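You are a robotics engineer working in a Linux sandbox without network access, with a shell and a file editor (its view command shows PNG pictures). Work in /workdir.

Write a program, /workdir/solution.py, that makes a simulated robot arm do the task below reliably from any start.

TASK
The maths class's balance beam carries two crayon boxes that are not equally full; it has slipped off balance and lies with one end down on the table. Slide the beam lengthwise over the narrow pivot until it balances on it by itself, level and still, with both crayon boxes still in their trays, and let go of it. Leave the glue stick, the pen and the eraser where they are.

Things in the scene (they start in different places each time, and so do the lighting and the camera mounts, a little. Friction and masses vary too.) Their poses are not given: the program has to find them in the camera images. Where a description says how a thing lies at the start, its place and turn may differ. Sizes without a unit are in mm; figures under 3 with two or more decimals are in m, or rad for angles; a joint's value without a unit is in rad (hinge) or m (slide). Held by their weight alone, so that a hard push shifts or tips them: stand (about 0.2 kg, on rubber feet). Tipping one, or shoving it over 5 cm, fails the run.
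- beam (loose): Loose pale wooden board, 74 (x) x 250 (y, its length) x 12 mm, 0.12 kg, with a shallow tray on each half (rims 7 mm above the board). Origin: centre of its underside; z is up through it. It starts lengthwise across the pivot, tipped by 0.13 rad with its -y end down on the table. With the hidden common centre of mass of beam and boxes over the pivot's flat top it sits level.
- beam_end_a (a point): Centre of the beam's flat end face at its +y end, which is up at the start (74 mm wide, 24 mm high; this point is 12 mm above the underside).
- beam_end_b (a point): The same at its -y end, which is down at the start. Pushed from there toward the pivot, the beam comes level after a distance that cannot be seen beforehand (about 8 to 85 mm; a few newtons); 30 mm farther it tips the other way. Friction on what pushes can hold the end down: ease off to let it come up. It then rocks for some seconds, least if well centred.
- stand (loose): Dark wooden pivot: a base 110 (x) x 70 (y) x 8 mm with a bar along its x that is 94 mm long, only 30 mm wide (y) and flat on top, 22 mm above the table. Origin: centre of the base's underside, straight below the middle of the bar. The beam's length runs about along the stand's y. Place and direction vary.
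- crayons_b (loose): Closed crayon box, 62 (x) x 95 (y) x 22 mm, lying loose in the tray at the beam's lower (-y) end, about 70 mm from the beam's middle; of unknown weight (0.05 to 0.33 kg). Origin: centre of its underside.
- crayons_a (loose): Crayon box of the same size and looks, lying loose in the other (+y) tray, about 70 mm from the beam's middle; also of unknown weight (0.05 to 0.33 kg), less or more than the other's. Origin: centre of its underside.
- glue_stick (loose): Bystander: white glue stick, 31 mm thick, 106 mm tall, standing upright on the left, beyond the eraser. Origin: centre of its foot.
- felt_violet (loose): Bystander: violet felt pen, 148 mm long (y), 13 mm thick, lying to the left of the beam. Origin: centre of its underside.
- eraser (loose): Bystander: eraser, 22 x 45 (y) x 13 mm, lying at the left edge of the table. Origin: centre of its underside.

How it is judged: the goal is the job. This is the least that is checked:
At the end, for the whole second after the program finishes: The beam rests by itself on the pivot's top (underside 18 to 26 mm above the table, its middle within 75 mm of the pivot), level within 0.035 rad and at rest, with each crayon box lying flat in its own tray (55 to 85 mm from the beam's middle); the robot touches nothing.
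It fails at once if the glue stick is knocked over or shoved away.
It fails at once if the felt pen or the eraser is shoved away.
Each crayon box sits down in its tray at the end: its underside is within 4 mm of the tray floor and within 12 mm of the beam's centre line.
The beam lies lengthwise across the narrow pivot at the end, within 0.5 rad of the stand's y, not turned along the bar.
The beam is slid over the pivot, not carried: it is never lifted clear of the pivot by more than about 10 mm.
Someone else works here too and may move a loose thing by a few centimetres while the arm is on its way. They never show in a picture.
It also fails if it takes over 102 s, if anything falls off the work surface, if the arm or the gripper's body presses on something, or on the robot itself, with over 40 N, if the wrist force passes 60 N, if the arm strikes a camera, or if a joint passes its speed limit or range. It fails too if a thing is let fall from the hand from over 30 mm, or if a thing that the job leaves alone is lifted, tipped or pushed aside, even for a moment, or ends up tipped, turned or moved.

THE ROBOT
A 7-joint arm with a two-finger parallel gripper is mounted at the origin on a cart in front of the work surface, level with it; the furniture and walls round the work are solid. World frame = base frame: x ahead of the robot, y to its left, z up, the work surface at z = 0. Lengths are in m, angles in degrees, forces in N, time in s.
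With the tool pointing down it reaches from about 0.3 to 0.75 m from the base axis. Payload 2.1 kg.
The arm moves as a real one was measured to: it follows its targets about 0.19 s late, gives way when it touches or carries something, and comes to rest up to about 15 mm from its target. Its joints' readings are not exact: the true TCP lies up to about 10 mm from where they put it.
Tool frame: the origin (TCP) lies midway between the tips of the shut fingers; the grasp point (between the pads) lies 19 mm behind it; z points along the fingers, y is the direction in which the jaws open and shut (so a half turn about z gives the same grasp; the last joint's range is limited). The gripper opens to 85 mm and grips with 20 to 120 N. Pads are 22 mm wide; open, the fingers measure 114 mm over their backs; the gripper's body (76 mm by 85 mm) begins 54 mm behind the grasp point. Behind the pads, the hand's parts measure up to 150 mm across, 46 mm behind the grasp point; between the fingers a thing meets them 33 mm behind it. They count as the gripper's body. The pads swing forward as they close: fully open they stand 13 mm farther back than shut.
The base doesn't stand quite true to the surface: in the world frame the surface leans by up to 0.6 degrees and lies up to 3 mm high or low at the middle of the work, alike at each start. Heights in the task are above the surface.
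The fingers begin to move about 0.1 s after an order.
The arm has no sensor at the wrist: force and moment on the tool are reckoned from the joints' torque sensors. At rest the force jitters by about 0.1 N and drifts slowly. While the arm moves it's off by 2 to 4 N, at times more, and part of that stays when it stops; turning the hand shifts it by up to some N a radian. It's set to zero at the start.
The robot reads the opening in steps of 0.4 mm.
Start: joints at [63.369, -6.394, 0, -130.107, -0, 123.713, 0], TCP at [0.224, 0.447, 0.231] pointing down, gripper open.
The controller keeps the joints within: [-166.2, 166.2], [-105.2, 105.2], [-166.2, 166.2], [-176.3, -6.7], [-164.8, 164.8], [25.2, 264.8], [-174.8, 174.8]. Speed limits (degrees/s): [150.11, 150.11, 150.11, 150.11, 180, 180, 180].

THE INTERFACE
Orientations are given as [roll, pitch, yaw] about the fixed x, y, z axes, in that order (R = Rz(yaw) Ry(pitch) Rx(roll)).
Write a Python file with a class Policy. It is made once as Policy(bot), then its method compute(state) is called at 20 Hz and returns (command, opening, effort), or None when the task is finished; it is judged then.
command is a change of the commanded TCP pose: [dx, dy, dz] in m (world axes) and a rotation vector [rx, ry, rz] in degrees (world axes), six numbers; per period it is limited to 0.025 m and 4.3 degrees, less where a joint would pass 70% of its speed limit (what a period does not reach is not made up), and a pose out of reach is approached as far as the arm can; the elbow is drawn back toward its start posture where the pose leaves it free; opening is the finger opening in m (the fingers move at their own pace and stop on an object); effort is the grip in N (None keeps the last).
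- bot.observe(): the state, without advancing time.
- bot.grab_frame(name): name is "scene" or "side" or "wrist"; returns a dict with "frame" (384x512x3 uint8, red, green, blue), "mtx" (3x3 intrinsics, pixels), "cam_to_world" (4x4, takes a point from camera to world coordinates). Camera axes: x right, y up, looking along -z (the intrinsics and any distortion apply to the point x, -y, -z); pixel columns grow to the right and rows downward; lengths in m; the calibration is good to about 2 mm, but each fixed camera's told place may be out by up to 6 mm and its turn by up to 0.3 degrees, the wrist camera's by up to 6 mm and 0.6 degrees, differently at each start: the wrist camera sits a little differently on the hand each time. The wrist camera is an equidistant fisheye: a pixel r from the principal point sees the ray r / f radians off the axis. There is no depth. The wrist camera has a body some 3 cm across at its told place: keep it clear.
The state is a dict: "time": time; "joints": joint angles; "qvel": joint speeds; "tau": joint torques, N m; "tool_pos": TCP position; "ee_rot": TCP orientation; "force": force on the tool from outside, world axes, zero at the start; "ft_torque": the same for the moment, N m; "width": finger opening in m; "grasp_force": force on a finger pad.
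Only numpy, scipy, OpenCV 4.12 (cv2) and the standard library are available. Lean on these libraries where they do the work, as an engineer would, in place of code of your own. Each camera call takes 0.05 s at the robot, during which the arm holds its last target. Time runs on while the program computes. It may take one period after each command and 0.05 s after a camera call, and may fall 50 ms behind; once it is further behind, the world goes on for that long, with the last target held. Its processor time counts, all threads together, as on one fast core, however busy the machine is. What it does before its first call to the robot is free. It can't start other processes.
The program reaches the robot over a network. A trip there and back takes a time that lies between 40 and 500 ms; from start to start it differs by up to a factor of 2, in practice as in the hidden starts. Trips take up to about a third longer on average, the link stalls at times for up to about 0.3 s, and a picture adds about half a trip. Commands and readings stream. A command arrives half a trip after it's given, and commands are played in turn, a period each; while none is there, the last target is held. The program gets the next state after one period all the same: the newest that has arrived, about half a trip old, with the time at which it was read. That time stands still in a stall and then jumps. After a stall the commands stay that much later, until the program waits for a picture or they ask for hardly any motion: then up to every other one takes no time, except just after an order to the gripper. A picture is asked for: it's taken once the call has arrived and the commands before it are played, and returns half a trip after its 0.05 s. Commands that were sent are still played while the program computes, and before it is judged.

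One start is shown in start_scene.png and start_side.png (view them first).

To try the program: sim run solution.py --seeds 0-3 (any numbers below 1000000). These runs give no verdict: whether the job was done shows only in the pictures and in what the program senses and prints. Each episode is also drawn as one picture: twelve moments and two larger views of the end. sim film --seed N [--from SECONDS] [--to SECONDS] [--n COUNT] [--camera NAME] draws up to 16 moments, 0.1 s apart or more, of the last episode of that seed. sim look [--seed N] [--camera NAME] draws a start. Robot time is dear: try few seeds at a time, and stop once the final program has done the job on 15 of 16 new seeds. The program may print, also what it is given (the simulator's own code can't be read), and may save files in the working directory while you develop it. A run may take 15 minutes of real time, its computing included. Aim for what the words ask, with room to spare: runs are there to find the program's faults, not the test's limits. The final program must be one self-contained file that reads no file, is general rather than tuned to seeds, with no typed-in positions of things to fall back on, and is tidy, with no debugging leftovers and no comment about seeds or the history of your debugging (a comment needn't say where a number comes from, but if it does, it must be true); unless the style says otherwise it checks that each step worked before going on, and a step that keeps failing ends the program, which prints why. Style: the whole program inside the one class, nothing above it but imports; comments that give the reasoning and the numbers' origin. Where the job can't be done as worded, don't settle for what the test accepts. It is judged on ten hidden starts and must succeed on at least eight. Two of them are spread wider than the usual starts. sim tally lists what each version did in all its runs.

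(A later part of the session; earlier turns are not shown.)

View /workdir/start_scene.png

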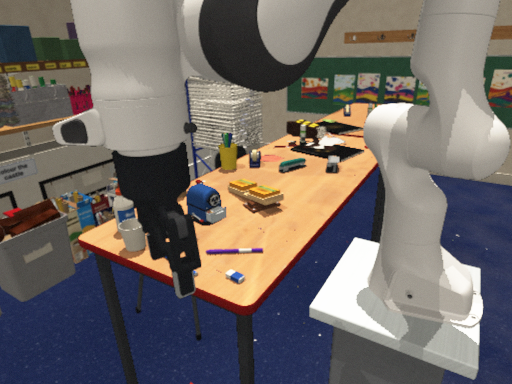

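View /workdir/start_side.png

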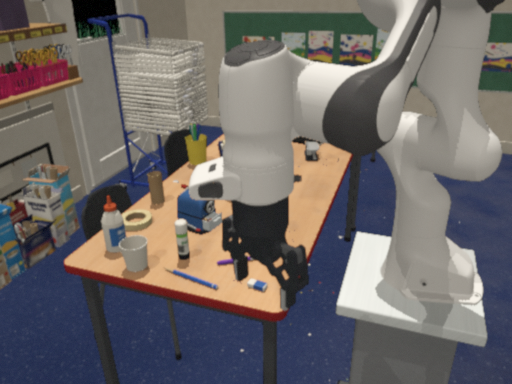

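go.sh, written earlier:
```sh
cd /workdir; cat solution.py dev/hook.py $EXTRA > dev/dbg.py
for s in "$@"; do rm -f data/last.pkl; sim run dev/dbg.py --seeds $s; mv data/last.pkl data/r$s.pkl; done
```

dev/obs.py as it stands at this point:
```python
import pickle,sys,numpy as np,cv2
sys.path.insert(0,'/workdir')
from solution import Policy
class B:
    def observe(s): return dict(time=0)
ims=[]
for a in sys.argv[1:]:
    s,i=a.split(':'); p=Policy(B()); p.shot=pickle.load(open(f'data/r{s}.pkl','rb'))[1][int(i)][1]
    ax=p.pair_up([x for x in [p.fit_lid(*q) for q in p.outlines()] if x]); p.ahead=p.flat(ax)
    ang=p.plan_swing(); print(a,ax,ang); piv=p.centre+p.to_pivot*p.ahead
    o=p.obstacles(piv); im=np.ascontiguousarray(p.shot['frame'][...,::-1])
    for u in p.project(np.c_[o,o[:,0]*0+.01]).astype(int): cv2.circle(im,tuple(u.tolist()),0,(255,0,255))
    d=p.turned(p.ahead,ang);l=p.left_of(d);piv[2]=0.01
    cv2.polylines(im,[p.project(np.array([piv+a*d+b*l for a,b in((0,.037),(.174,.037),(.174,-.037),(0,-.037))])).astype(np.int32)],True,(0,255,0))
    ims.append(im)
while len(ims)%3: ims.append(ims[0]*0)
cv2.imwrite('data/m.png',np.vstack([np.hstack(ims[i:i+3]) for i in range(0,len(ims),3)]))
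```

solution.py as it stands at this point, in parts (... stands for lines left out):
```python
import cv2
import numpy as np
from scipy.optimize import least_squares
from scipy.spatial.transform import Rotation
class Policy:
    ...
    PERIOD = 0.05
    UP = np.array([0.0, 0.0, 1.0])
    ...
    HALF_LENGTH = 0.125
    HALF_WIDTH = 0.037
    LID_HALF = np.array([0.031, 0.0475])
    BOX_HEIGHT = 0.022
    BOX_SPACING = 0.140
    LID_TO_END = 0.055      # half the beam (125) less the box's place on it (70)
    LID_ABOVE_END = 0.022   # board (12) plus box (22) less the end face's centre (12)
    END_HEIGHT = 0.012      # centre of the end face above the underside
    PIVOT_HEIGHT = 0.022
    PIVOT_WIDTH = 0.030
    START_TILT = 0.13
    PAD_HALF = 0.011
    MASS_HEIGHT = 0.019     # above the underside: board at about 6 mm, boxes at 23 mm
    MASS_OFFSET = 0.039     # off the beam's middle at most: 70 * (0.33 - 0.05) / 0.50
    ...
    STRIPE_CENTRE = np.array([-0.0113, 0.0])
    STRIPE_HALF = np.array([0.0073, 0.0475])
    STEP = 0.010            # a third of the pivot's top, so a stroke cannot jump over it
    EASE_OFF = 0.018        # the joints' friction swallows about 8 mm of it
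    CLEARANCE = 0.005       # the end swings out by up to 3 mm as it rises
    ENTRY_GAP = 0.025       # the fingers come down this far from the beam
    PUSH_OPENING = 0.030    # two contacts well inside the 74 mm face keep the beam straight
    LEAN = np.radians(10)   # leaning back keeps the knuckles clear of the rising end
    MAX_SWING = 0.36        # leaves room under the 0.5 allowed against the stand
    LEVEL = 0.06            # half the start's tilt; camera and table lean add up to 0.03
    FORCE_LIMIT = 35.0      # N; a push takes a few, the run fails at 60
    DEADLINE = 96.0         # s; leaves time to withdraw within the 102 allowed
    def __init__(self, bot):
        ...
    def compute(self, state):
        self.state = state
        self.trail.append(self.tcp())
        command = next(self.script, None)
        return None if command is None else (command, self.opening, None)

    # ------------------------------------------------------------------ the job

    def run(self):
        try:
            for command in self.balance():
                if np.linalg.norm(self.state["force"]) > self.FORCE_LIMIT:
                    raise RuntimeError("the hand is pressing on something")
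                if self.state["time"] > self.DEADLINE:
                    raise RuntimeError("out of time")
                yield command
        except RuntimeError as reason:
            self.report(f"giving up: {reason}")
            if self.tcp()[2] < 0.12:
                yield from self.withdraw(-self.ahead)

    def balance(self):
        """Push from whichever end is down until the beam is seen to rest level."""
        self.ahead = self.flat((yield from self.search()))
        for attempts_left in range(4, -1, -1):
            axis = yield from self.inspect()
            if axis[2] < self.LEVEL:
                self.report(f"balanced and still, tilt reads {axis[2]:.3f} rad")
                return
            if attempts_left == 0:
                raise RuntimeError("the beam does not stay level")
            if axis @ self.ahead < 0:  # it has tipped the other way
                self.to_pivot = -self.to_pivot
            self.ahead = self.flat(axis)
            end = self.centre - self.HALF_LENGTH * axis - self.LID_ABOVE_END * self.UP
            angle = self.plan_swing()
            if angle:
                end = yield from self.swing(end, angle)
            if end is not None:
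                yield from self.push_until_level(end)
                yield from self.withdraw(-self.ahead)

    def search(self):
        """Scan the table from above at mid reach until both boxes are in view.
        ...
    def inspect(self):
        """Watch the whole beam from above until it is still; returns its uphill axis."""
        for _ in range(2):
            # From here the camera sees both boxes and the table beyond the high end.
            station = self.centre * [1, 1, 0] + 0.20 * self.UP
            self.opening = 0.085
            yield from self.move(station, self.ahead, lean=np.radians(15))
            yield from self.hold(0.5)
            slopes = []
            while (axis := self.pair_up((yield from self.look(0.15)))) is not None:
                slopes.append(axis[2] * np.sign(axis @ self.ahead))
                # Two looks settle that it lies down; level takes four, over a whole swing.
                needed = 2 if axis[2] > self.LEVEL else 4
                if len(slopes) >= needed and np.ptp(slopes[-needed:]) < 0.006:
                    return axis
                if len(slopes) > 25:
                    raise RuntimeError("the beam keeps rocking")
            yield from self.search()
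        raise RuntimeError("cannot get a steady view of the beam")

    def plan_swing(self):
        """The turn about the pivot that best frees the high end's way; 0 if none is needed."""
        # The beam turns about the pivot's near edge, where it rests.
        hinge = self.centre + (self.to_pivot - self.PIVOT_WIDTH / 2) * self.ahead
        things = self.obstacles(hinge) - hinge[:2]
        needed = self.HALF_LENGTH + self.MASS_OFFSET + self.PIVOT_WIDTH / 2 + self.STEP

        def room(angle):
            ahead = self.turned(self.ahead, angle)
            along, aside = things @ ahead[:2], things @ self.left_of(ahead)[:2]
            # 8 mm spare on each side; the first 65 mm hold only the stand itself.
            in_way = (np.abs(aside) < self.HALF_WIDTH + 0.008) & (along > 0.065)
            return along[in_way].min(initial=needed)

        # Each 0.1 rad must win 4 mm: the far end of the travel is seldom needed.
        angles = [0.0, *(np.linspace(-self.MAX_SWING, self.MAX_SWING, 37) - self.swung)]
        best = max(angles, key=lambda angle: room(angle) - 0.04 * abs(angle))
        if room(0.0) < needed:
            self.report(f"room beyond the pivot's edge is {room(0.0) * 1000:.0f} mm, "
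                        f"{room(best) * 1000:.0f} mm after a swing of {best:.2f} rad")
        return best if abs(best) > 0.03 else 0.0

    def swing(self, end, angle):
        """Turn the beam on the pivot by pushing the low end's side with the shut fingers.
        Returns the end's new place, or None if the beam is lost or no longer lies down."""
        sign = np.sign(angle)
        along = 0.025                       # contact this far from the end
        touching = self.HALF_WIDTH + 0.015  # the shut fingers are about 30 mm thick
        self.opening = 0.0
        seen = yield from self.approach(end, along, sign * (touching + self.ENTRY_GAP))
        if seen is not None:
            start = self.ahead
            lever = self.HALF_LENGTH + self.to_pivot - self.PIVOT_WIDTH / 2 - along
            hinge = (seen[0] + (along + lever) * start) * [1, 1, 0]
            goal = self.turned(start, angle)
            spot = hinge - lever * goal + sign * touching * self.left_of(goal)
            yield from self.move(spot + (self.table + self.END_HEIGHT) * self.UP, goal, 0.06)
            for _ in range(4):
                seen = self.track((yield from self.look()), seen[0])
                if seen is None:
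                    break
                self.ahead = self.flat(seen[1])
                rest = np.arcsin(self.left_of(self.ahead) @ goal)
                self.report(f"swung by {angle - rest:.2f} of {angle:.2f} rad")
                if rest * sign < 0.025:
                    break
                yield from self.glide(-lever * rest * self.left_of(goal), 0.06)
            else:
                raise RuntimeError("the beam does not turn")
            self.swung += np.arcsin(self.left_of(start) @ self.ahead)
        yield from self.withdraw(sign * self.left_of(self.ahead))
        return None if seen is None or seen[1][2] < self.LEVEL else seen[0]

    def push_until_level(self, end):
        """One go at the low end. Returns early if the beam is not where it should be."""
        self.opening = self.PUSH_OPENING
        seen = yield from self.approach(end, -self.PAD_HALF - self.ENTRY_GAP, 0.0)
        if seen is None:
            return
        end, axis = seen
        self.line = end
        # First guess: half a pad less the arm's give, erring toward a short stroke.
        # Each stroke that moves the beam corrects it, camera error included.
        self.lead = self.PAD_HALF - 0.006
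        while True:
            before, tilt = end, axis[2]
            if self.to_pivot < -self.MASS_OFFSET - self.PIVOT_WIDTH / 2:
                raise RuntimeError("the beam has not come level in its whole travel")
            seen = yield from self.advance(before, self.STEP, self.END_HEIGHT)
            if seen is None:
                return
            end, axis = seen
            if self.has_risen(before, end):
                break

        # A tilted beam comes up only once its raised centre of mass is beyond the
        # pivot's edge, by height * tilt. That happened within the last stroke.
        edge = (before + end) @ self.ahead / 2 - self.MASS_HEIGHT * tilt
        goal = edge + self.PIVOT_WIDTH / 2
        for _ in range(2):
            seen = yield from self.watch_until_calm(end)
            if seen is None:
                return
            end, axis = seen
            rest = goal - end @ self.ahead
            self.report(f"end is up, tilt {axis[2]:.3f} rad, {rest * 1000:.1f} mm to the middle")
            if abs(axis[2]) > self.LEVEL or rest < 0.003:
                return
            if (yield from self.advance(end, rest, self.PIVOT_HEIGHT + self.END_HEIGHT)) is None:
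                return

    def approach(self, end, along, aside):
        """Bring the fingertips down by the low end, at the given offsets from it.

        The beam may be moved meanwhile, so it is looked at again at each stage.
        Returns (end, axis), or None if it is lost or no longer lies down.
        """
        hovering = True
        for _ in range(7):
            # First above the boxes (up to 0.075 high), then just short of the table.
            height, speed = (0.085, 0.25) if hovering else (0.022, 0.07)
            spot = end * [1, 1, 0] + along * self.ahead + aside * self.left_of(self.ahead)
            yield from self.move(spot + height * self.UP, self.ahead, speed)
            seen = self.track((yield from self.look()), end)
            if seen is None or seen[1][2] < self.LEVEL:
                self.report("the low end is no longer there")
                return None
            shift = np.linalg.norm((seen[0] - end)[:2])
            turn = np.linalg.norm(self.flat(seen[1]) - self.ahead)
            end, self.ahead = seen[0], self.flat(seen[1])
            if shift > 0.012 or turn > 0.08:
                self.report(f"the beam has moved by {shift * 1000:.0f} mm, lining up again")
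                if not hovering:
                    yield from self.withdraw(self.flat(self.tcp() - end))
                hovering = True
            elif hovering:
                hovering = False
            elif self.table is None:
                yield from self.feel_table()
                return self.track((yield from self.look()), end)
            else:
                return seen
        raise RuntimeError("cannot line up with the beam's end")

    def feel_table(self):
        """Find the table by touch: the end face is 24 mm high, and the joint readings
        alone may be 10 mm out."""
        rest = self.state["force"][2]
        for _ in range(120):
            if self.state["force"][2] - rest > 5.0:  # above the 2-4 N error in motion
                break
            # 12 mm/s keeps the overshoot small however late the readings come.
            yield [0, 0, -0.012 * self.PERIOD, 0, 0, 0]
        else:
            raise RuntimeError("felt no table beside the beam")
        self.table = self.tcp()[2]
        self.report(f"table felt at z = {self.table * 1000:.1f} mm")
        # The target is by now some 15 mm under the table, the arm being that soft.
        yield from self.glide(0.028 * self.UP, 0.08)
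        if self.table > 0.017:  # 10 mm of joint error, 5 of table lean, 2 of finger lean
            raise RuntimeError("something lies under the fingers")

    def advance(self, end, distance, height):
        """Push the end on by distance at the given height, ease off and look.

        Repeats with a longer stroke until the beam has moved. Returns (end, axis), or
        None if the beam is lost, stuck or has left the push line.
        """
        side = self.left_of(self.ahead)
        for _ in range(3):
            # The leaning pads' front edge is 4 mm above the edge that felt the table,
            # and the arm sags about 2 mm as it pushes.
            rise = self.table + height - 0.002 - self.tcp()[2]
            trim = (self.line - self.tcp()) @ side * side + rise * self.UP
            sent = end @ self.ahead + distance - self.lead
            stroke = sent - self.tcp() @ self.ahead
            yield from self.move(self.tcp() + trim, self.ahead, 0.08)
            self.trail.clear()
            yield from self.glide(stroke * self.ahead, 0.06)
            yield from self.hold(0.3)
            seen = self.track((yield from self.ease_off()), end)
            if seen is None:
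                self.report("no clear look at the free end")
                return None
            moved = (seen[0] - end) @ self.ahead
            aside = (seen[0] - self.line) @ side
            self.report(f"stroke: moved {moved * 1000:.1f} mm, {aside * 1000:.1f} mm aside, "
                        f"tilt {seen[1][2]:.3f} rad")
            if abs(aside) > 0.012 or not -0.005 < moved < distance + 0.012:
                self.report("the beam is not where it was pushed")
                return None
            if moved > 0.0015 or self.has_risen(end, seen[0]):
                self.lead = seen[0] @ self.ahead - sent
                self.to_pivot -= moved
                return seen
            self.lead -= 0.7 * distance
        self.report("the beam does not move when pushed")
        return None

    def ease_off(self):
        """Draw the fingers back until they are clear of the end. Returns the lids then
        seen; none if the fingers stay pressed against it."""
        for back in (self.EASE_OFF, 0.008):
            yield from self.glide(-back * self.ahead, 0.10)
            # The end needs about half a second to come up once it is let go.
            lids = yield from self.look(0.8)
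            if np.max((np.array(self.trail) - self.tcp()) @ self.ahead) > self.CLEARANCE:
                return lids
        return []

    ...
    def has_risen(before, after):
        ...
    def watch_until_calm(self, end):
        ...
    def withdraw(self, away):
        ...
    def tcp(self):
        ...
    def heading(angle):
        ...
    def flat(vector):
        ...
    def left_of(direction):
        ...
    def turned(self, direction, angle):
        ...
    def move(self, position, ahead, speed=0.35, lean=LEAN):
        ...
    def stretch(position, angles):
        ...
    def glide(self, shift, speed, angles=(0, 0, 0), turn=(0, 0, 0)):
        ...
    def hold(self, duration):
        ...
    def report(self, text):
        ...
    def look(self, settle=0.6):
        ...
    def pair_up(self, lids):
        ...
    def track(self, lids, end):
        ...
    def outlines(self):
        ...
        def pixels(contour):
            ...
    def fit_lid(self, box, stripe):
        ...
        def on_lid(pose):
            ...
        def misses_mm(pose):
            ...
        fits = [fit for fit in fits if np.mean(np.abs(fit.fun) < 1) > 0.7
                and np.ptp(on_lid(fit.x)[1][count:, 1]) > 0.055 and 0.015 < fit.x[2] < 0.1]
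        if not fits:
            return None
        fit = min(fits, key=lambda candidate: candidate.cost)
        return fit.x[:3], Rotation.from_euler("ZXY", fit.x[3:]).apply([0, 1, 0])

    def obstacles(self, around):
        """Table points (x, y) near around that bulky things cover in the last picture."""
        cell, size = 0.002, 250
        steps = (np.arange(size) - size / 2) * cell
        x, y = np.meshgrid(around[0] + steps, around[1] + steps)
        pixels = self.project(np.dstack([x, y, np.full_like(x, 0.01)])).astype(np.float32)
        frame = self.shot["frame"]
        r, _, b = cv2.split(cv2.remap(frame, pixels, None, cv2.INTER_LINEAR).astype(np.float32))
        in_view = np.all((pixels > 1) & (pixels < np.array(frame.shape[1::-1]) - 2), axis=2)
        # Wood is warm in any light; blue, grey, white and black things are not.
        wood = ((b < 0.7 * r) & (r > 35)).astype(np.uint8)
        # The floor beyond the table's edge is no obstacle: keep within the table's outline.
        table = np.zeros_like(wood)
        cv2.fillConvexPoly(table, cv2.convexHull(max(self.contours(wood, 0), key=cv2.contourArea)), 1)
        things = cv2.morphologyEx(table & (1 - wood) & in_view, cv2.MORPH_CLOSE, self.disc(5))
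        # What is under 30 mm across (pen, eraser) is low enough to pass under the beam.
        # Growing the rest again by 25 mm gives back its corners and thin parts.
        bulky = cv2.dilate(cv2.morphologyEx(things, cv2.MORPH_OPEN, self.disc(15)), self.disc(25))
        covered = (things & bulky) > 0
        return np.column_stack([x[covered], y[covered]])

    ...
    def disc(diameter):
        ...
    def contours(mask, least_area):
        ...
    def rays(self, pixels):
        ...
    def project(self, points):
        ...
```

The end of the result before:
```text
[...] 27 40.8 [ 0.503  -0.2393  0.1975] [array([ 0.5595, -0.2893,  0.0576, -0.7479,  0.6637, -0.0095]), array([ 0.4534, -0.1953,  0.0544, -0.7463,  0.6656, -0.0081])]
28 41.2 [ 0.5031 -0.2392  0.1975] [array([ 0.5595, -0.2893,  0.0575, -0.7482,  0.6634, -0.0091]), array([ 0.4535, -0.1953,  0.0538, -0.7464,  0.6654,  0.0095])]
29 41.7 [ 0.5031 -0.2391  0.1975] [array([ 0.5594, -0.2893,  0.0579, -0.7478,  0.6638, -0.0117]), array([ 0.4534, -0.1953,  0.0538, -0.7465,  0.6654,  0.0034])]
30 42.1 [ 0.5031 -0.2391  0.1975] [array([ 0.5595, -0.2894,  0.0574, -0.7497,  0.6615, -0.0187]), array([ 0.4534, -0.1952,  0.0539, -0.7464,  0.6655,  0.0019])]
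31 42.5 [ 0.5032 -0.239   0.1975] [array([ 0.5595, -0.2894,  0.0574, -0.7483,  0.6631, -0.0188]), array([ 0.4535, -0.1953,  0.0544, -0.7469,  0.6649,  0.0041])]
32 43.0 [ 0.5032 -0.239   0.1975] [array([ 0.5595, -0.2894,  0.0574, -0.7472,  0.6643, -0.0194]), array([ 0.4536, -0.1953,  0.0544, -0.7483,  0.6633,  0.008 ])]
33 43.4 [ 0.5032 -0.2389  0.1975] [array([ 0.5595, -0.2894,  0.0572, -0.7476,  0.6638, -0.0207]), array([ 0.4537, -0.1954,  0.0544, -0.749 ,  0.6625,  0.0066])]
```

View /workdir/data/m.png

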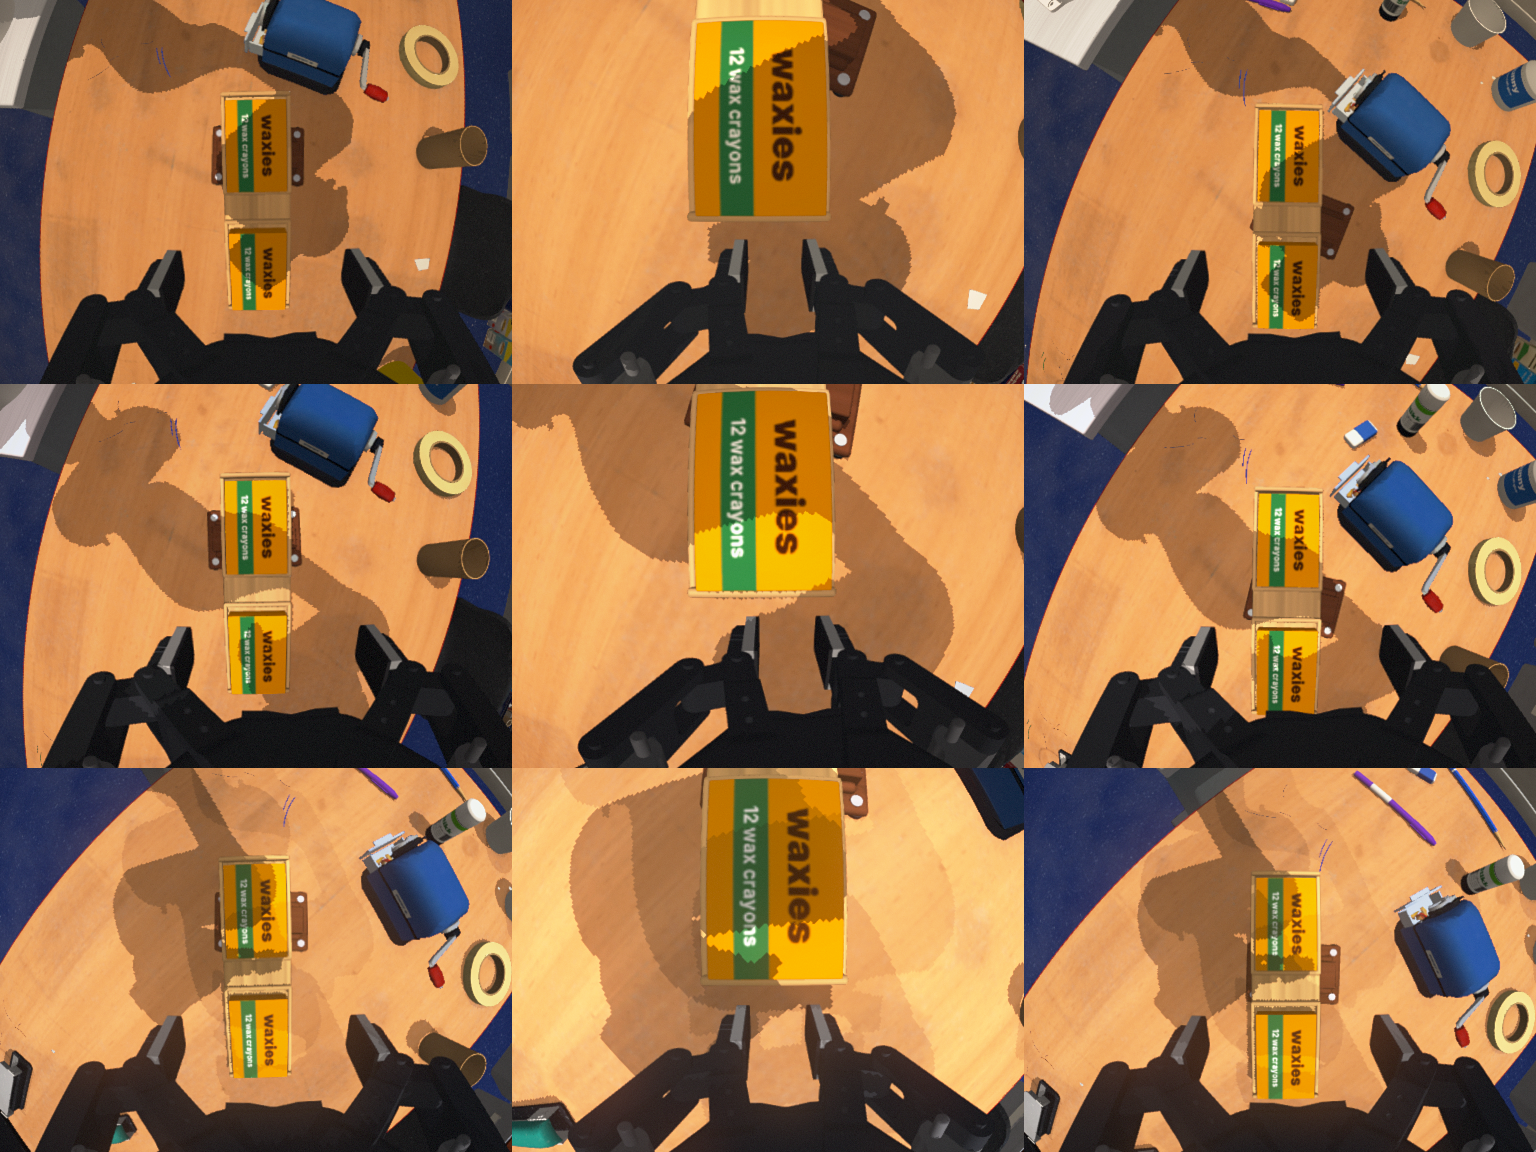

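```bash
cd /workdir; python3 - <<'E'
s=open('solution.py').read()
def rep(a,b):
    global s
    assert s.count(a)==1,a
    s=s.replace(a,b)
rep('''            if axis @ self.ahead < 0:  # it has tipped the other way
                self.to_pivot = -self.to_pivot
            self.ahead = self.flat(axis)
            end = self.centre - self.HALF_LENGTH * axis - self.LID_ABOVE_END * self.UP
''','''            end = self.centre - self.HALF_LENGTH * axis - self.LID_ABOVE_END * self.UP
            if axis @ self.ahead < 0:
                self.report("the beam has tipped the other way")
                self.to_pivot = -self.to_pivot
                # This end points among the other things; the fingers span about 60 mm.
                spot = end - (self.PAD_HALF + self.ENTRY_GAP) * self.flat(axis)
                if np.any(np.linalg.norm(self.obstacles(spot, 0.008) - spot[:2], axis=1) < 0.04):
                    raise RuntimeError("no room for the fingers at the end that is now down")
            self.ahead = self.flat(axis)
''')
rep('''        things = self.obstacles(hinge) - hinge[:2]
''','''        # What is under 30 mm across (pen, eraser) is low enough to pass under the beam.
        things = self.obstacles(hinge, 0.030) - hinge[:2]
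''')
rep('''    def obstacles(self, around):
        """Table points (x, y) near around that bulky things cover in the last picture."""''','''    def obstacles(self, around, least_width):
        """Table points (x, y) near around that things of at least that width cover in
        the last picture."""''')
rep('''        # What is under 30 mm across (pen, eraser) is low enough to pass under the beam.
        # Growing the rest again by 25 mm gives back its corners and thin parts.
        bulky = cv2.dilate(cv2.morphologyEx(things, cv2.MORPH_OPEN, self.disc(15)), self.disc(25))
        covered = (things & bulky) > 0
''','''        # Growing what is wide enough by 25 mm gives back its corners and thin parts.
        wide = cv2.morphologyEx(things, cv2.MORPH_OPEN, self.disc(round(least_width / cell)))
        covered = (things & cv2.dilate(wide, self.disc(25))) > 0
''')
rep("station = self.centre * [1, 1, 0] + 0.20 * self.UP","station = self.centre * [1, 1, 0] - 0.01 * self.ahead + 0.21 * self.UP")
rep('''                # Two looks settle that it lies down; level takes four, over a whole swing.
''','''                # Two looks settle that it lies down; level takes four, to catch any rocking.
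                # From this far the slope jitters by about 0.005.
''')
rep("np.ptp(slopes[-needed:]) < 0.006","np.ptp(slopes[-needed:]) < 0.012")
rep("yield from self.withdraw(self.flat(self.tcp() - end))","yield from self.withdraw(self.UP)")
rep('''                yield from self.feel_table()
                return self.track((yield from self.look()), end)
''','''                self.table = yield from self.feel_table()
                lids = yield from self.look()
                return None if self.table is None else self.track(lids, end)
''')
rep('''        alone may be 10 mm out."""''','''        alone may be 10 mm out. Returns the TCP's height there, or None if too high."""''')
rep('''        self.table = self.tcp()[2]
        self.report(f"table felt at z = {self.table * 1000:.1f} mm")
''','''        height = self.tcp()[2]
        self.report(f"fingers touch down at z = {height * 1000:.1f} mm")
''')
rep('''        if self.table > 0.017:  # 10 mm of joint error, 5 of table lean, 2 of finger lean
            raise RuntimeError("something lies under the fingers")
''','''        # 10 mm of joint error, 5 of table height and 2 of finger lean: no table is higher.
        return height if height < 0.017 else None
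''')
rep('''            yield from self.glide(stroke * self.ahead, 0.06)
''','''            # The beam creeps sideways stroke by stroke; aim it back at the line.
            steer = np.clip((self.line - end) @ side / 0.03, -0.2, 0.2)
            yield from self.glide(stroke * (self.ahead + steer * side), 0.06)
''')
rep("abs(aside) > 0.012 or","abs(aside) > 0.015 or")
rep('''            if (yield from self.advance(end, rest, self.PIVOT_HEIGHT + self.END_HEIGHT)) is None:
''','''            # With the fingers newly raised, the stroke comes out about 2 mm longer.
            height = self.PIVOT_HEIGHT + self.END_HEIGHT
            if (yield from self.advance(end, max(rest - 0.002, 0.003), height)) is None:
''')
open('solution.py','w').write(s)
E
sed -i 's/p.obstacles(piv)/p.obstacles(piv,0.03)/' dev/obs.py
cat > dev/over.py <<'E'

_B2 = Policy
class Policy(_B2):
    done = False
    def push_until_level(s, end):
        yield from super().push_until_level(end)
        if s.done: return
        s.done = True
        end = s.centre - 0.125 * s.ahead
        end, ax = s.track((yield from s.look(0.1)), end); e0 = end
        for i in range(8):
            end, ax = yield from s.advance(end, 0.004, 0.034)
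            s.report(f"MARGIN {(end-e0)@s.ahead*1000:.1f} tilt {ax[2]:.3f}")
            if ax[2] < -0.1: break
E
EXTRA=dev/over.py bash dev/go.sh 17 4
```

```text
seed 17: ran (53.68 s, 0.97 s of it while the program computed)
  peaks (forces smoothed over 0.04 s; joint_speed as a share of its limit): {'wrist_N': 6.58, 'joint_speed': 0.52}
  printed:
      4.2 s  beam found at [ 0.491 -0.352  0.049], axis [-0.383  0.913  0.142]
     16.0 s  fingers touch down at z = 6.7 mm
     20.7 s  stroke: moved 9.7 mm, 2.0 mm aside, tilt 0.123 rad
     23.3 s  stroke: moved 4.8 mm, 2.8 mm aside, tilt 0.127 rad
     26.0 s  stroke: moved 10.8 mm, 3.0 mm aside, tilt 0.136 rad
     28.6 s  stroke: moved 9.8 mm, 2.7 mm aside, tilt 0.056 rad
     31.1 s  end is up, tilt -0.020 rad, 6.8 mm to the middle
     33.9 s  stroke: moved 7.4 mm, 3.3 mm aside, tilt -0.025 rad
     35.2 s  end is up, tilt -0.022 rad, -0.6 mm to the middle
     38.1 s  stroke: moved 2.9 mm, 2.5 mm aside, tilt -0.025 rad
     38.1 s  MARGIN 2.9 tilt -0.025
     40.6 s  stroke: moved 3.6 mm, 2.1 mm aside, tilt -0.022 rad
     40.6 s  MARGIN 6.4 tilt -0.022
     43.0 s  stroke: moved 3.7 mm, 1.8 mm aside, tilt -0.021 rad
     43.0 s  MARGIN 10.1 tilt -0.021
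     45.5 s  stroke: moved 15.6 mm, 1.0 mm aside, tilt -0.222 rad
     45.5 s  MARGIN 25.8 tilt -0.222
     52.2 s  the beam has tipped the other way
     52.2 s  giving up: no room for the fingers at the end that is now down
seed 17 drawn, picture: /workdir/pics/film_15_17.png
1 run
seed 4: ran (87.97 s, 2.57 s of it while the program computed)
  peaks (forces smoothed over 0.04 s; joint_speed as a share of its limit): {'wrist_N': 8.7, 'joint_speed': 0.37}
  printed:
      4.3 s  beam found at [ 0.496 -0.324  0.042], axis [-0.012  0.993  0.118]
     15.8 s  fingers touch down at z = 6.2 mm
     20.7 s  stroke: moved 8.1 mm, 2.0 mm aside, tilt 0.119 rad
     23.6 s  stroke: moved 7.3 mm, 1.2 mm aside, tilt 0.127 rad
     26.2 s  stroke: moved 9.3 mm, 0.4 mm aside, tilt 0.136 rad
     29.1 s  stroke: moved 10.1 mm, 0.5 mm aside, tilt 0.148 rad
     31.9 s  stroke: moved 9.6 mm, 0.6 mm aside, tilt 0.160 rad
     34.8 s  stroke: moved 9.3 mm, 0.2 mm aside, tilt 0.047 rad
     38.4 s  end is up, tilt -0.008 rad, 6.8 mm to the middle
     41.2 s  stroke: moved 6.2 mm, 1.3 mm aside, tilt -0.018 rad
     43.1 s  end is up, tilt -0.019 rad, 0.6 mm to the middle
     46.3 s  stroke: moved 5.0 mm, 1.3 mm aside, tilt -0.019 rad
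     46.3 s  MARGIN 5.0 tilt -0.019
     49.0 s  stroke: moved 4.5 mm, 1.3 mm aside, tilt -0.019 rad
     49.0 s  MARGIN 9.5 tilt -0.019
     51.5 s  stroke: moved 4.6 mm, 1.0 mm aside, tilt -0.021 rad
     51.5 s  MARGIN 14.1 tilt -0.021
     54.1 s  stroke: moved 4.3 mm, 0.7 mm aside, tilt -0.027 rad
     54.1 s  MARGIN 18.4 tilt -0.027
     56.9 s  stroke: moved 8.9 mm, 0.1 mm aside, tilt -0.193 rad
     56.9 s  MARGIN 27.3 tilt -0.193
     61.2 s  the beam has tipped the other way
     72.1 s  stroke: moved 13.5 mm, -0.0 mm aside, tilt 0.115 rad
     76.3 s  end is up, tilt -0.001 rad, 4.4 mm to the middle
     79.1 s  stroke: moved 3.9 mm, -0.8 mm aside, tilt -0.001 rad
     80.8 s  end is up, tilt -0.002 rad, 0.6 mm to the middle
     86.4 s  balanced and still, tilt reads 0.011 rad
seed 4 drawn, picture: /workdir/pics/film_16_4.png
1 run
```

```bash
cd /workdir; python3 - <<'E'
import pickle,sys,numpy as np,cv2
from solution import Policy
class B:
    def observe(s): return dict(time=0)
p=Policy(B()); p.shot=pickle.load(open('data/r17.pkl','rb'))[1][-1][1]
ax=p.pair_up([x for x in [p.fit_lid(*q) for q in p.outlines()] if x])
end=p.centre-0.125*ax-0.022*p.UP; spot=end-0.036*p.flat(ax); o=p.obstacles(spot,0.008)
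im=np.ascontiguousarray(p.shot['frame'][...,::-1])
for u in p.project(np.c_[o,o[:,0]*0+.01]).astype(int): cv2.circle(im,tuple(u.tolist()),0,(255,0,255))
t=np.linspace(0,6.28,30); cv2.polylines(im,[p.project(np.c_[spot[0]+.04*np.cos(t),spot[1]+.04*np.sin(t),t*0+.01]).astype(np.int32)],True,(0,255,0))
cv2.imwrite('data/m.png',cv2.resize(im,None,fx=2,fy=2))
E
```

View /workdir/data/m.png

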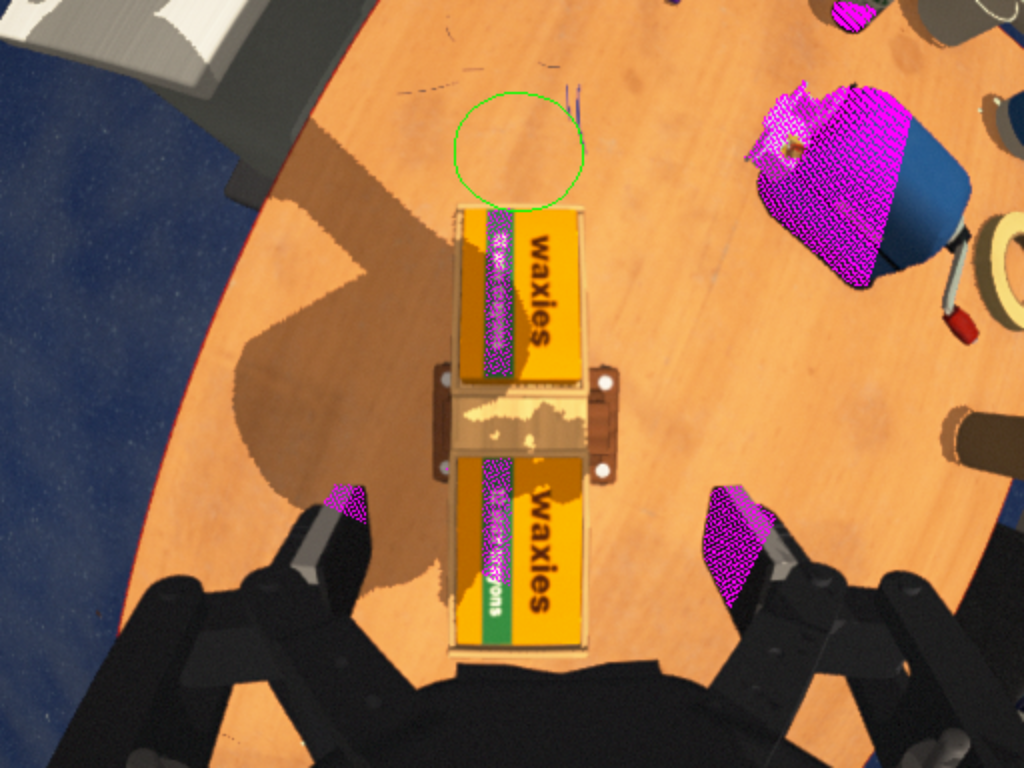

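```bash
cd /workdir; python3 - <<'E'
s=open('solution.py').read()
def rep(a,b):
    global s
    assert s.count(a)==1,a
    s=s.replace(a,b)
rep('''        return np.column_stack([x[covered], y[covered]])
''','''        points = np.column_stack([x[covered], y[covered]])
        # The lids' stripes are not wood either; raised, they seem up to 8 mm past the ends.
        offset = points - self.centre[:2]
        on_beam = ((np.abs(offset @ self.ahead[:2]) < self.HALF_LENGTH + 0.008)
                   & (np.abs(offset @ self.left_of(self.ahead)[:2]) < self.HALF_WIDTH))
        return points[~on_beam]
''')
open('solution.py','w').write(s)
E
cat > dev/block.py <<'E'

_B2 = Policy
class Policy(_B2):
    done = False
    def plan_swing(s):
        if s.done: return super().plan_swing()
        s.done = True; return 0.0
E
EXTRA=dev/block.py bash dev/go.sh 2;  bash dev/go.sh 11 43
```

```text
seed 2: ran (80.18 s, 1.97 s of it while the program computed)
  peaks (forces smoothed over 0.04 s; joint_speed as a share of its limit): {'wrist_N': 8.48, 'joint_speed': 0.41}
  printed:
      4.2 s  beam found at [ 0.524 -0.259  0.048], axis [-0.01   0.988  0.155]
     13.2 s  fingers touch down at z = 6.5 mm
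     17.7 s  stroke: moved 5.1 mm, 2.1 mm aside, tilt 0.123 rad
     20.3 s  stroke: moved 5.3 mm, -0.3 mm aside, tilt 0.123 rad
     22.9 s  stroke: moved 9.7 mm, -0.4 mm aside, tilt 0.132 rad
     25.5 s  stroke: moved 9.4 mm, -0.2 mm aside, tilt 0.142 rad
     29.4 s  stroke: moved 0.1 mm, 0.3 mm aside, tilt 0.141 rad
     33.4 s  no clear look at the free end
     37.3 s  room beyond the pivot's edge is 124 mm, 189 mm after a swing of 0.30 rad
     44.7 s  swung by 0.23 of 0.30 rad
     45.9 s  swung by 0.29 of 0.30 rad
     49.5 s  the beam has moved by 14 mm, lining up again
     55.9 s  stroke: moved 0.3 mm, -0.2 mm aside, tilt 0.125 rad
     58.5 s  stroke: moved 6.1 mm, 0.8 mm aside, tilt 0.127 rad
     61.0 s  stroke: moved 10.8 mm, 1.5 mm aside, tilt 0.139 rad
     63.6 s  stroke: moved 9.4 mm, 1.0 mm aside, tilt 0.150 rad
     66.2 s  stroke: moved 9.3 mm, 0.5 mm aside, tilt 0.093 rad
     69.2 s  end is up, tilt -0.011 rad, 6.8 mm to the middle
     71.9 s  stroke: moved 5.9 mm, 0.9 mm aside, tilt -0.017 rad
     73.1 s  end is up, tilt -0.016 rad, 0.8 mm to the middle
     78.6 s  balanced and still, tilt reads 0.014 rad
seed 2 drawn, picture: /workdir/pics/film_17_2.png
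1 run
seed 11: ran (64.79 s, 1.17 s of it while the program computed)
  peaks (forces smoothed over 0.04 s; joint_speed as a share of its limit): {'wrist_N': 7.33, 'joint_speed': 0.39}
  printed:
      4.3 s  beam found at [ 0.518 -0.292  0.045], axis [0.058 0.988 0.14 ]
      6.3 s  room beyond the pivot's edge is 135 mm, 189 mm after a swing of 0.26 rad
     13.6 s  fingers touch down at z = 6.2 mm
     17.6 s  swung by 0.18 of 0.26 rad
     19.0 s  swung by 0.25 of 0.26 rad
     27.6 s  stroke: moved 0.1 mm, -0.1 mm aside, tilt 0.107 rad
     30.3 s  stroke: moved 5.4 mm, 1.2 mm aside, tilt 0.113 rad
     32.9 s  stroke: moved 10.0 mm, 1.9 mm aside, tilt 0.120 rad
     35.5 s  stroke: moved 9.6 mm, 1.5 mm aside, tilt 0.127 rad
     38.1 s  stroke: moved 9.9 mm, 1.4 mm aside, tilt 0.139 rad
     40.7 s  stroke: moved 9.8 mm, 1.4 mm aside, tilt 0.152 rad
     43.3 s  stroke: moved 9.6 mm, 1.3 mm aside, tilt 0.164 rad
     45.9 s  stroke: moved 9.7 mm, 1.4 mm aside, tilt 0.179 rad
     48.5 s  stroke: moved 9.3 mm, 1.3 mm aside, tilt 0.198 rad
     51.1 s  stroke: moved 9.2 mm, 0.0 mm aside, tilt 0.003 rad
     54.3 s  end is up, tilt -0.020 rad, 6.4 mm to the middle
     57.0 s  stroke: moved 7.2 mm, 0.7 mm aside, tilt -0.019 rad
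     58.1 s  end is up, tilt -0.019 rad, -0.8 mm to the middle
     63.3 s  balanced and still, tilt reads 0.013 rad
seed 11 drawn, picture: /workdir/pics/film_18_11.png
1 run
seed 43: ran (44.8 s, 0.68 s of it while the program computed)
  peaks (forces smoothed over 0.04 s; joint_speed as a share of its limit): {'wrist_N': 8.92, 'joint_speed': 0.35}
  printed:
      6.1 s  beam found at [ 0.424 -0.4    0.046], axis [-0.806  0.574  0.146]
     17.4 s  fingers touch down at z = 6.9 mm
     22.1 s  stroke: moved 11.6 mm, -0.5 mm aside, tilt 0.131 rad
     24.8 s  stroke: moved 7.9 mm, -0.5 mm aside, tilt 0.135 rad
     27.5 s  stroke: moved 10.5 mm, -1.3 mm aside, tilt 0.146 rad
     30.1 s  stroke: moved 9.3 mm, -1.5 mm aside, tilt 0.074 rad
     32.5 s  end is up, tilt -0.007 rad, 7.0 mm to the middle
     35.4 s  stroke: moved 6.3 mm, -1.4 mm aside, tilt -0.023 rad
     36.8 s  end is up, tilt -0.019 rad, 0.7 mm to the middle
     43.2 s  balanced and still, tilt reads 0.005 rad
seed 43 drawn, picture: /workdir/pics/film_19_43.png
1 run
```

```bash
cd /workdir; python3 - <<'E'
s=open('solution.py').read()
def rep(a,b):
    global s
    assert s.count(a)==1,a
    s=s.replace(a,b)
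rep('''        touching = self.HALF_WIDTH + 0.015  # the shut fingers are about 30 mm thick''','''        touching = self.HALF_WIDTH + 0.013  # the shut fingers are about 26 mm across''')
rep('''            if self.to_pivot < -self.MASS_OFFSET - self.PIVOT_WIDTH / 2:
''','''            # By now any centre of mass would have crossed the whole pivot.
            if self.to_pivot < -self.MASS_OFFSET - self.PIVOT_WIDTH:
''')
rep('''                self.report("no clear look at the free end")''','''                self.report("the end is blocked or out of sight")''')
rep('''    def run(self):
''','''    def run(self):
        """Do the job under a force and time watch; on failure say why and back off."""
''')
rep('''        """Draw the fingers''','''        """Draw the fingers''')
open('solution.py','w').write(s)
E
awk 'length>100{print FILENAME": "FNR": "length}' solution.py; sed -n 1,135p solution.py; sim run solution.py --seeds 100-105 | grep -v "stroke:"
```

```text
solution.py: 570: 102
import cv2
import numpy as np
from scipy.optimize import least_squares
from scipy.spatial.transform import Rotation


class Policy:
    """Balances the beam by nudging its low end toward the pivot.

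    The centre of mass is hidden, and friction on the fingers can hold the low end
    down, so the beam is pushed in short strokes; after each the fingers ease off and
    the wrist camera checks whether the end has come up. The stroke that brings it up
    tells where the centre of mass crossed the pivot's edge, and a last push takes it
    to the middle of the flat top. If something on the table stands in the high end's
    way, the beam is first swung a little on the pivot so that it slides past.
    The beam's pose is read from the lids of the crayon boxes.

    Lengths are in m, angles in rad. The steps are generators that yield one command
    per period; one that cannot go on raises RuntimeError.
    """

    PERIOD = 0.05
    UP = np.array([0.0, 0.0, 1.0])

    # Sizes from the task description.
    HALF_LENGTH = 0.125
    HALF_WIDTH = 0.037
    LID_HALF = np.array([0.031, 0.0475])
    BOX_HEIGHT = 0.022
    BOX_SPACING = 0.140
    LID_TO_END = 0.055      # half the beam (125) less the box's place on it (70)
    LID_ABOVE_END = 0.022   # board (12) plus box (22) less the end face's centre (12)
    END_HEIGHT = 0.012      # centre of the end face above the underside
    PIVOT_HEIGHT = 0.022
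    PIVOT_WIDTH = 0.030
    START_TILT = 0.13
    PAD_HALF = 0.011
    MASS_HEIGHT = 0.019     # above the underside: board at about 6 mm, boxes at 23 mm
    MASS_OFFSET = 0.039     # off the beam's middle at most: 70 * (0.33 - 0.05) / 0.50
    # The lid's green stripe, measured in wrist pictures: offset from the lid's centre,
    # and half sizes.
    STRIPE_CENTRE = np.array([-0.0113, 0.0])
    STRIPE_HALF = np.array([0.0073, 0.0475])

    STEP = 0.010            # a third of the pivot's top, so a stroke cannot jump over it
    EASE_OFF = 0.018        # the joints' friction swallows about 8 mm of it
    CLEARANCE = 0.005       # the end swings out by up to 3 mm as it rises
    ENTRY_GAP = 0.025       # the fingers come down this far from the beam
    PUSH_OPENING = 0.030    # two contacts well inside the 74 mm face keep the beam straight
    LEAN = np.radians(10)   # leaning back keeps the knuckles clear of the rising end
    MAX_SWING = 0.36        # leaves room under the 0.5 allowed against the stand
    LEVEL = 0.06            # half the start's tilt; camera and table lean add up to 0.03
    FORCE_LIMIT = 35.0      # N; a push takes a few, the run fails at 60
    DEADLINE = 96.0         # s; leaves time to withdraw within the 102 allowed

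    def __init__(self, bot):
        self.bot = bot
        self.state = bot.observe()
        self.opening = 0.085
        self.shot = None    # the last wrist picture
        self.trail = []     # TCP positions read since the current stroke began
        self.centre = None  # the beam as last seen: the point midway between the lids
        self.ahead = None   # the level direction from its low end to its high end
        self.line = None    # a point of the line along which the fingers push
        self.table = None   # TCP height at which the fingers touch the table
        self.lead = None    # how far the end lands ahead of where the TCP is sent
        self.swung = 0.0    # how far the beam has been turned on the stand
        # From the beam's middle ahead to the pivot's; at the start the tilt gives it.
        self.to_pivot = (self.PIVOT_HEIGHT / np.sin(self.START_TILT)
                         + self.PIVOT_WIDTH / 2 - self.HALF_LENGTH)
        self.script = self.run()

    def compute(self, state):
        self.state = state
        self.trail.append(self.tcp())
        command = next(self.script, None)
        return None if command is None else (command, self.opening, None)

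    # ------------------------------------------------------------------ the job

    def run(self):
        """Do the job under a force and time watch; on failure say why and back off."""
        try:
            for command in self.balance():
                if np.linalg.norm(self.state["force"]) > self.FORCE_LIMIT:
                    raise RuntimeError("the hand is pressing on something")
                if self.state["time"] > self.DEADLINE:
                    raise RuntimeError("out of time")
                yield command
        except RuntimeError as reason:
            self.report(f"giving up: {reason}")
            if self.tcp()[2] < 0.12:
                yield from self.withdraw(-self.ahead)

    def balance(self):
        """Push from whichever end is down until the beam is seen to rest level."""
        self.ahead = self.flat((yield from self.search()))
        for attempts_left in range(4, -1, -1):
            axis = yield from self.inspect()
            if axis[2] < self.LEVEL:
                self.report(f"balanced and still, tilt reads {axis[2]:.3f} rad")
                return
            if attempts_left == 0:
                raise RuntimeError("the beam does not stay level")
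            end = self.centre - self.HALF_LENGTH * axis - self.LID_ABOVE_END * self.UP
            if axis @ self.ahead < 0:
                self.report("the beam has tipped the other way")
                self.to_pivot = -self.to_pivot
                # This end points among the other things; the fingers span about 60 mm.
                spot = end - (self.PAD_HALF + self.ENTRY_GAP) * self.flat(axis)
                if np.any(np.linalg.norm(self.obstacles(spot, 0.008) - spot[:2], axis=1) < 0.04):
                    raise RuntimeError("no room for the fingers at the end that is now down")
            self.ahead = self.flat(axis)
            angle = self.plan_swing()
            if angle:
                end = yield from self.swing(end, angle)
            if end is not None:
                yield from self.push_until_level(end)
                yield from self.withdraw(-self.ahead)

    def search(self):
        """Scan the table from above at mid reach until both boxes are in view.
        Returns the beam's axis, pointing uphill."""
        self.opening = 0.085
        for bearing in np.radians([-25, -45, 0, 25]):
            station = 0.53 * self.heading(bearing) + 0.28 * self.UP
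            yield from self.move(station, self.heading(np.pi / 2), lean=0.0)
            axis = self.pair_up((yield from self.look()))
            if axis is not None:
                self.report(f"beam found at {self.centre.round(3)}, axis {axis.round(3)}")
                return axis
        raise RuntimeError("no beam with two crayon boxes in sight")

    def inspect(self):
        """Watch the whole beam from above until it is still; returns its uphill axis."""
seed 100: ran (17.12 s, 0.42 s of it while the program computed)
  peaks (forces smoothed over 0.04 s; joint_speed as a share of its limit): {'wrist_N': 2.65, 'joint_speed': 0.34}
  printed:
      4.3 s  beam found at [ 0.508 -0.382  0.049], axis [-0.028  0.992  0.124]
     10.6 s  beam found at [ 0.507 -0.381  0.051], axis [-0.028  0.992  0.12 ]
     15.7 s  beam found at [ 0.506 -0.382  0.051], axis [-0.027  0.992  0.122]
     15.7 s  giving up: cannot get a steady view of the beam
seed 101: ran (48.94 s, 0.82 s of it while the program computed)
  peaks (forces smoothed over 0.04 s; joint_speed as a share of its limit): {'wrist_N': 5.63, 'joint_speed': 0.53}
  printed:
      4.2 s  beam found at [ 0.445 -0.375  0.047], axis [-0.6    0.787  0.146]
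     14.8 s  fingers touch down at z = 6.8 mm
     37.8 s  end is up, tilt -0.022 rad, 6.7 mm to the middle
     41.7 s  end is up, tilt -0.023 rad, -2.3 mm to the middle
     47.6 s  balanced and still, tilt reads 0.013 rad
seed 102: ran (48.86 s, 0.69 s of it while the program computed)
  peaks (forces smoothed over 0.04 s; joint_speed as a share of its limit): {'wrist_N': 6.72, 'joint_speed': 0.5}
  printed:
      4.3 s  beam found at [ 0.523 -0.31   0.047], axis [-0.313  0.943  0.114]
     15.0 s  fingers touch down at z = 6.9 mm
     36.2 s  end is up, tilt -0.017 rad, 6.6 mm to the middle
     40.5 s  end is up, tilt -0.016 rad, -1.0 mm to the middle
     47.4 s  balanced and still, tilt reads 0.002 rad
seed 103: ran (47.38 s, 0.75 s of it while the program computed)
  peaks (forces smoothed over 0.04 s; joint_speed as a share of its limit): {'wrist_N': 6.53, 'joint_speed': 0.38}
  printed:
      4.4 s  beam found at [ 0.541 -0.243  0.041], axis [-0.841  0.517  0.16 ]
     15.5 s  fingers touch down at z = 7.9 mm
     35.8 s  end is up, tilt -0.007 rad, 6.9 mm to the middle
     39.8 s  end is up, tilt -0.021 rad, 0.9 mm to the middle
     46.0 s  balanced and still, tilt reads 0.017 rad
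seed 104: ran (17.21 s, 0.32 s of it while the program computed)
  peaks (forces smoothed over 0.04 s; joint_speed as a share of its limit): {'wrist_N': 2.89, 'joint_speed': 0.37}
  printed:
      6.0 s  beam found at [ 0.522 -0.259  0.041], axis [-0.075  0.993  0.086]
     10.9 s  beam found at [ 0.522 -0.259  0.042], axis [-0.075  0.993  0.086]
     15.8 s  beam found at [ 0.522 -0.259  0.041], axis [-0.081  0.992  0.099]
     15.8 s  giving up: cannot get a steady view of the beam
seed 105: ran (42.73 s, 0.92 s of it while the program computed)
  peaks (forces smoothed over 0.04 s; joint_speed as a share of its limit): {'wrist_N': 3.52, 'joint_speed': 0.41}
  printed:
      4.2 s  beam found at [ 0.491 -0.225  0.047], axis [-0.543  0.826  0.149]
     14.2 s  fingers touch down at z = 7.2 mm
     32.7 s  end is up, tilt -0.022 rad, 7.0 mm to the middle
     36.6 s  end is up, tilt -0.017 rad, -0.1 mm to the middle
     41.4 s  balanced and still, tilt reads 0.008 rad
seed 100 drawn, picture: /workdir/pics/film_25_100.png
seed 101 drawn, picture: /workdir/pics/film_25_101.png
seed 102 drawn, picture: /workdir/pics/film_25_102.png
seed 103 drawn, picture: /workdir/pics/film_25_103.png
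seed 104 drawn, picture: /workdir/pics/film_25_104.png
seed 105 drawn, picture: /workdir/pics/film_25_105.png
6 run
```

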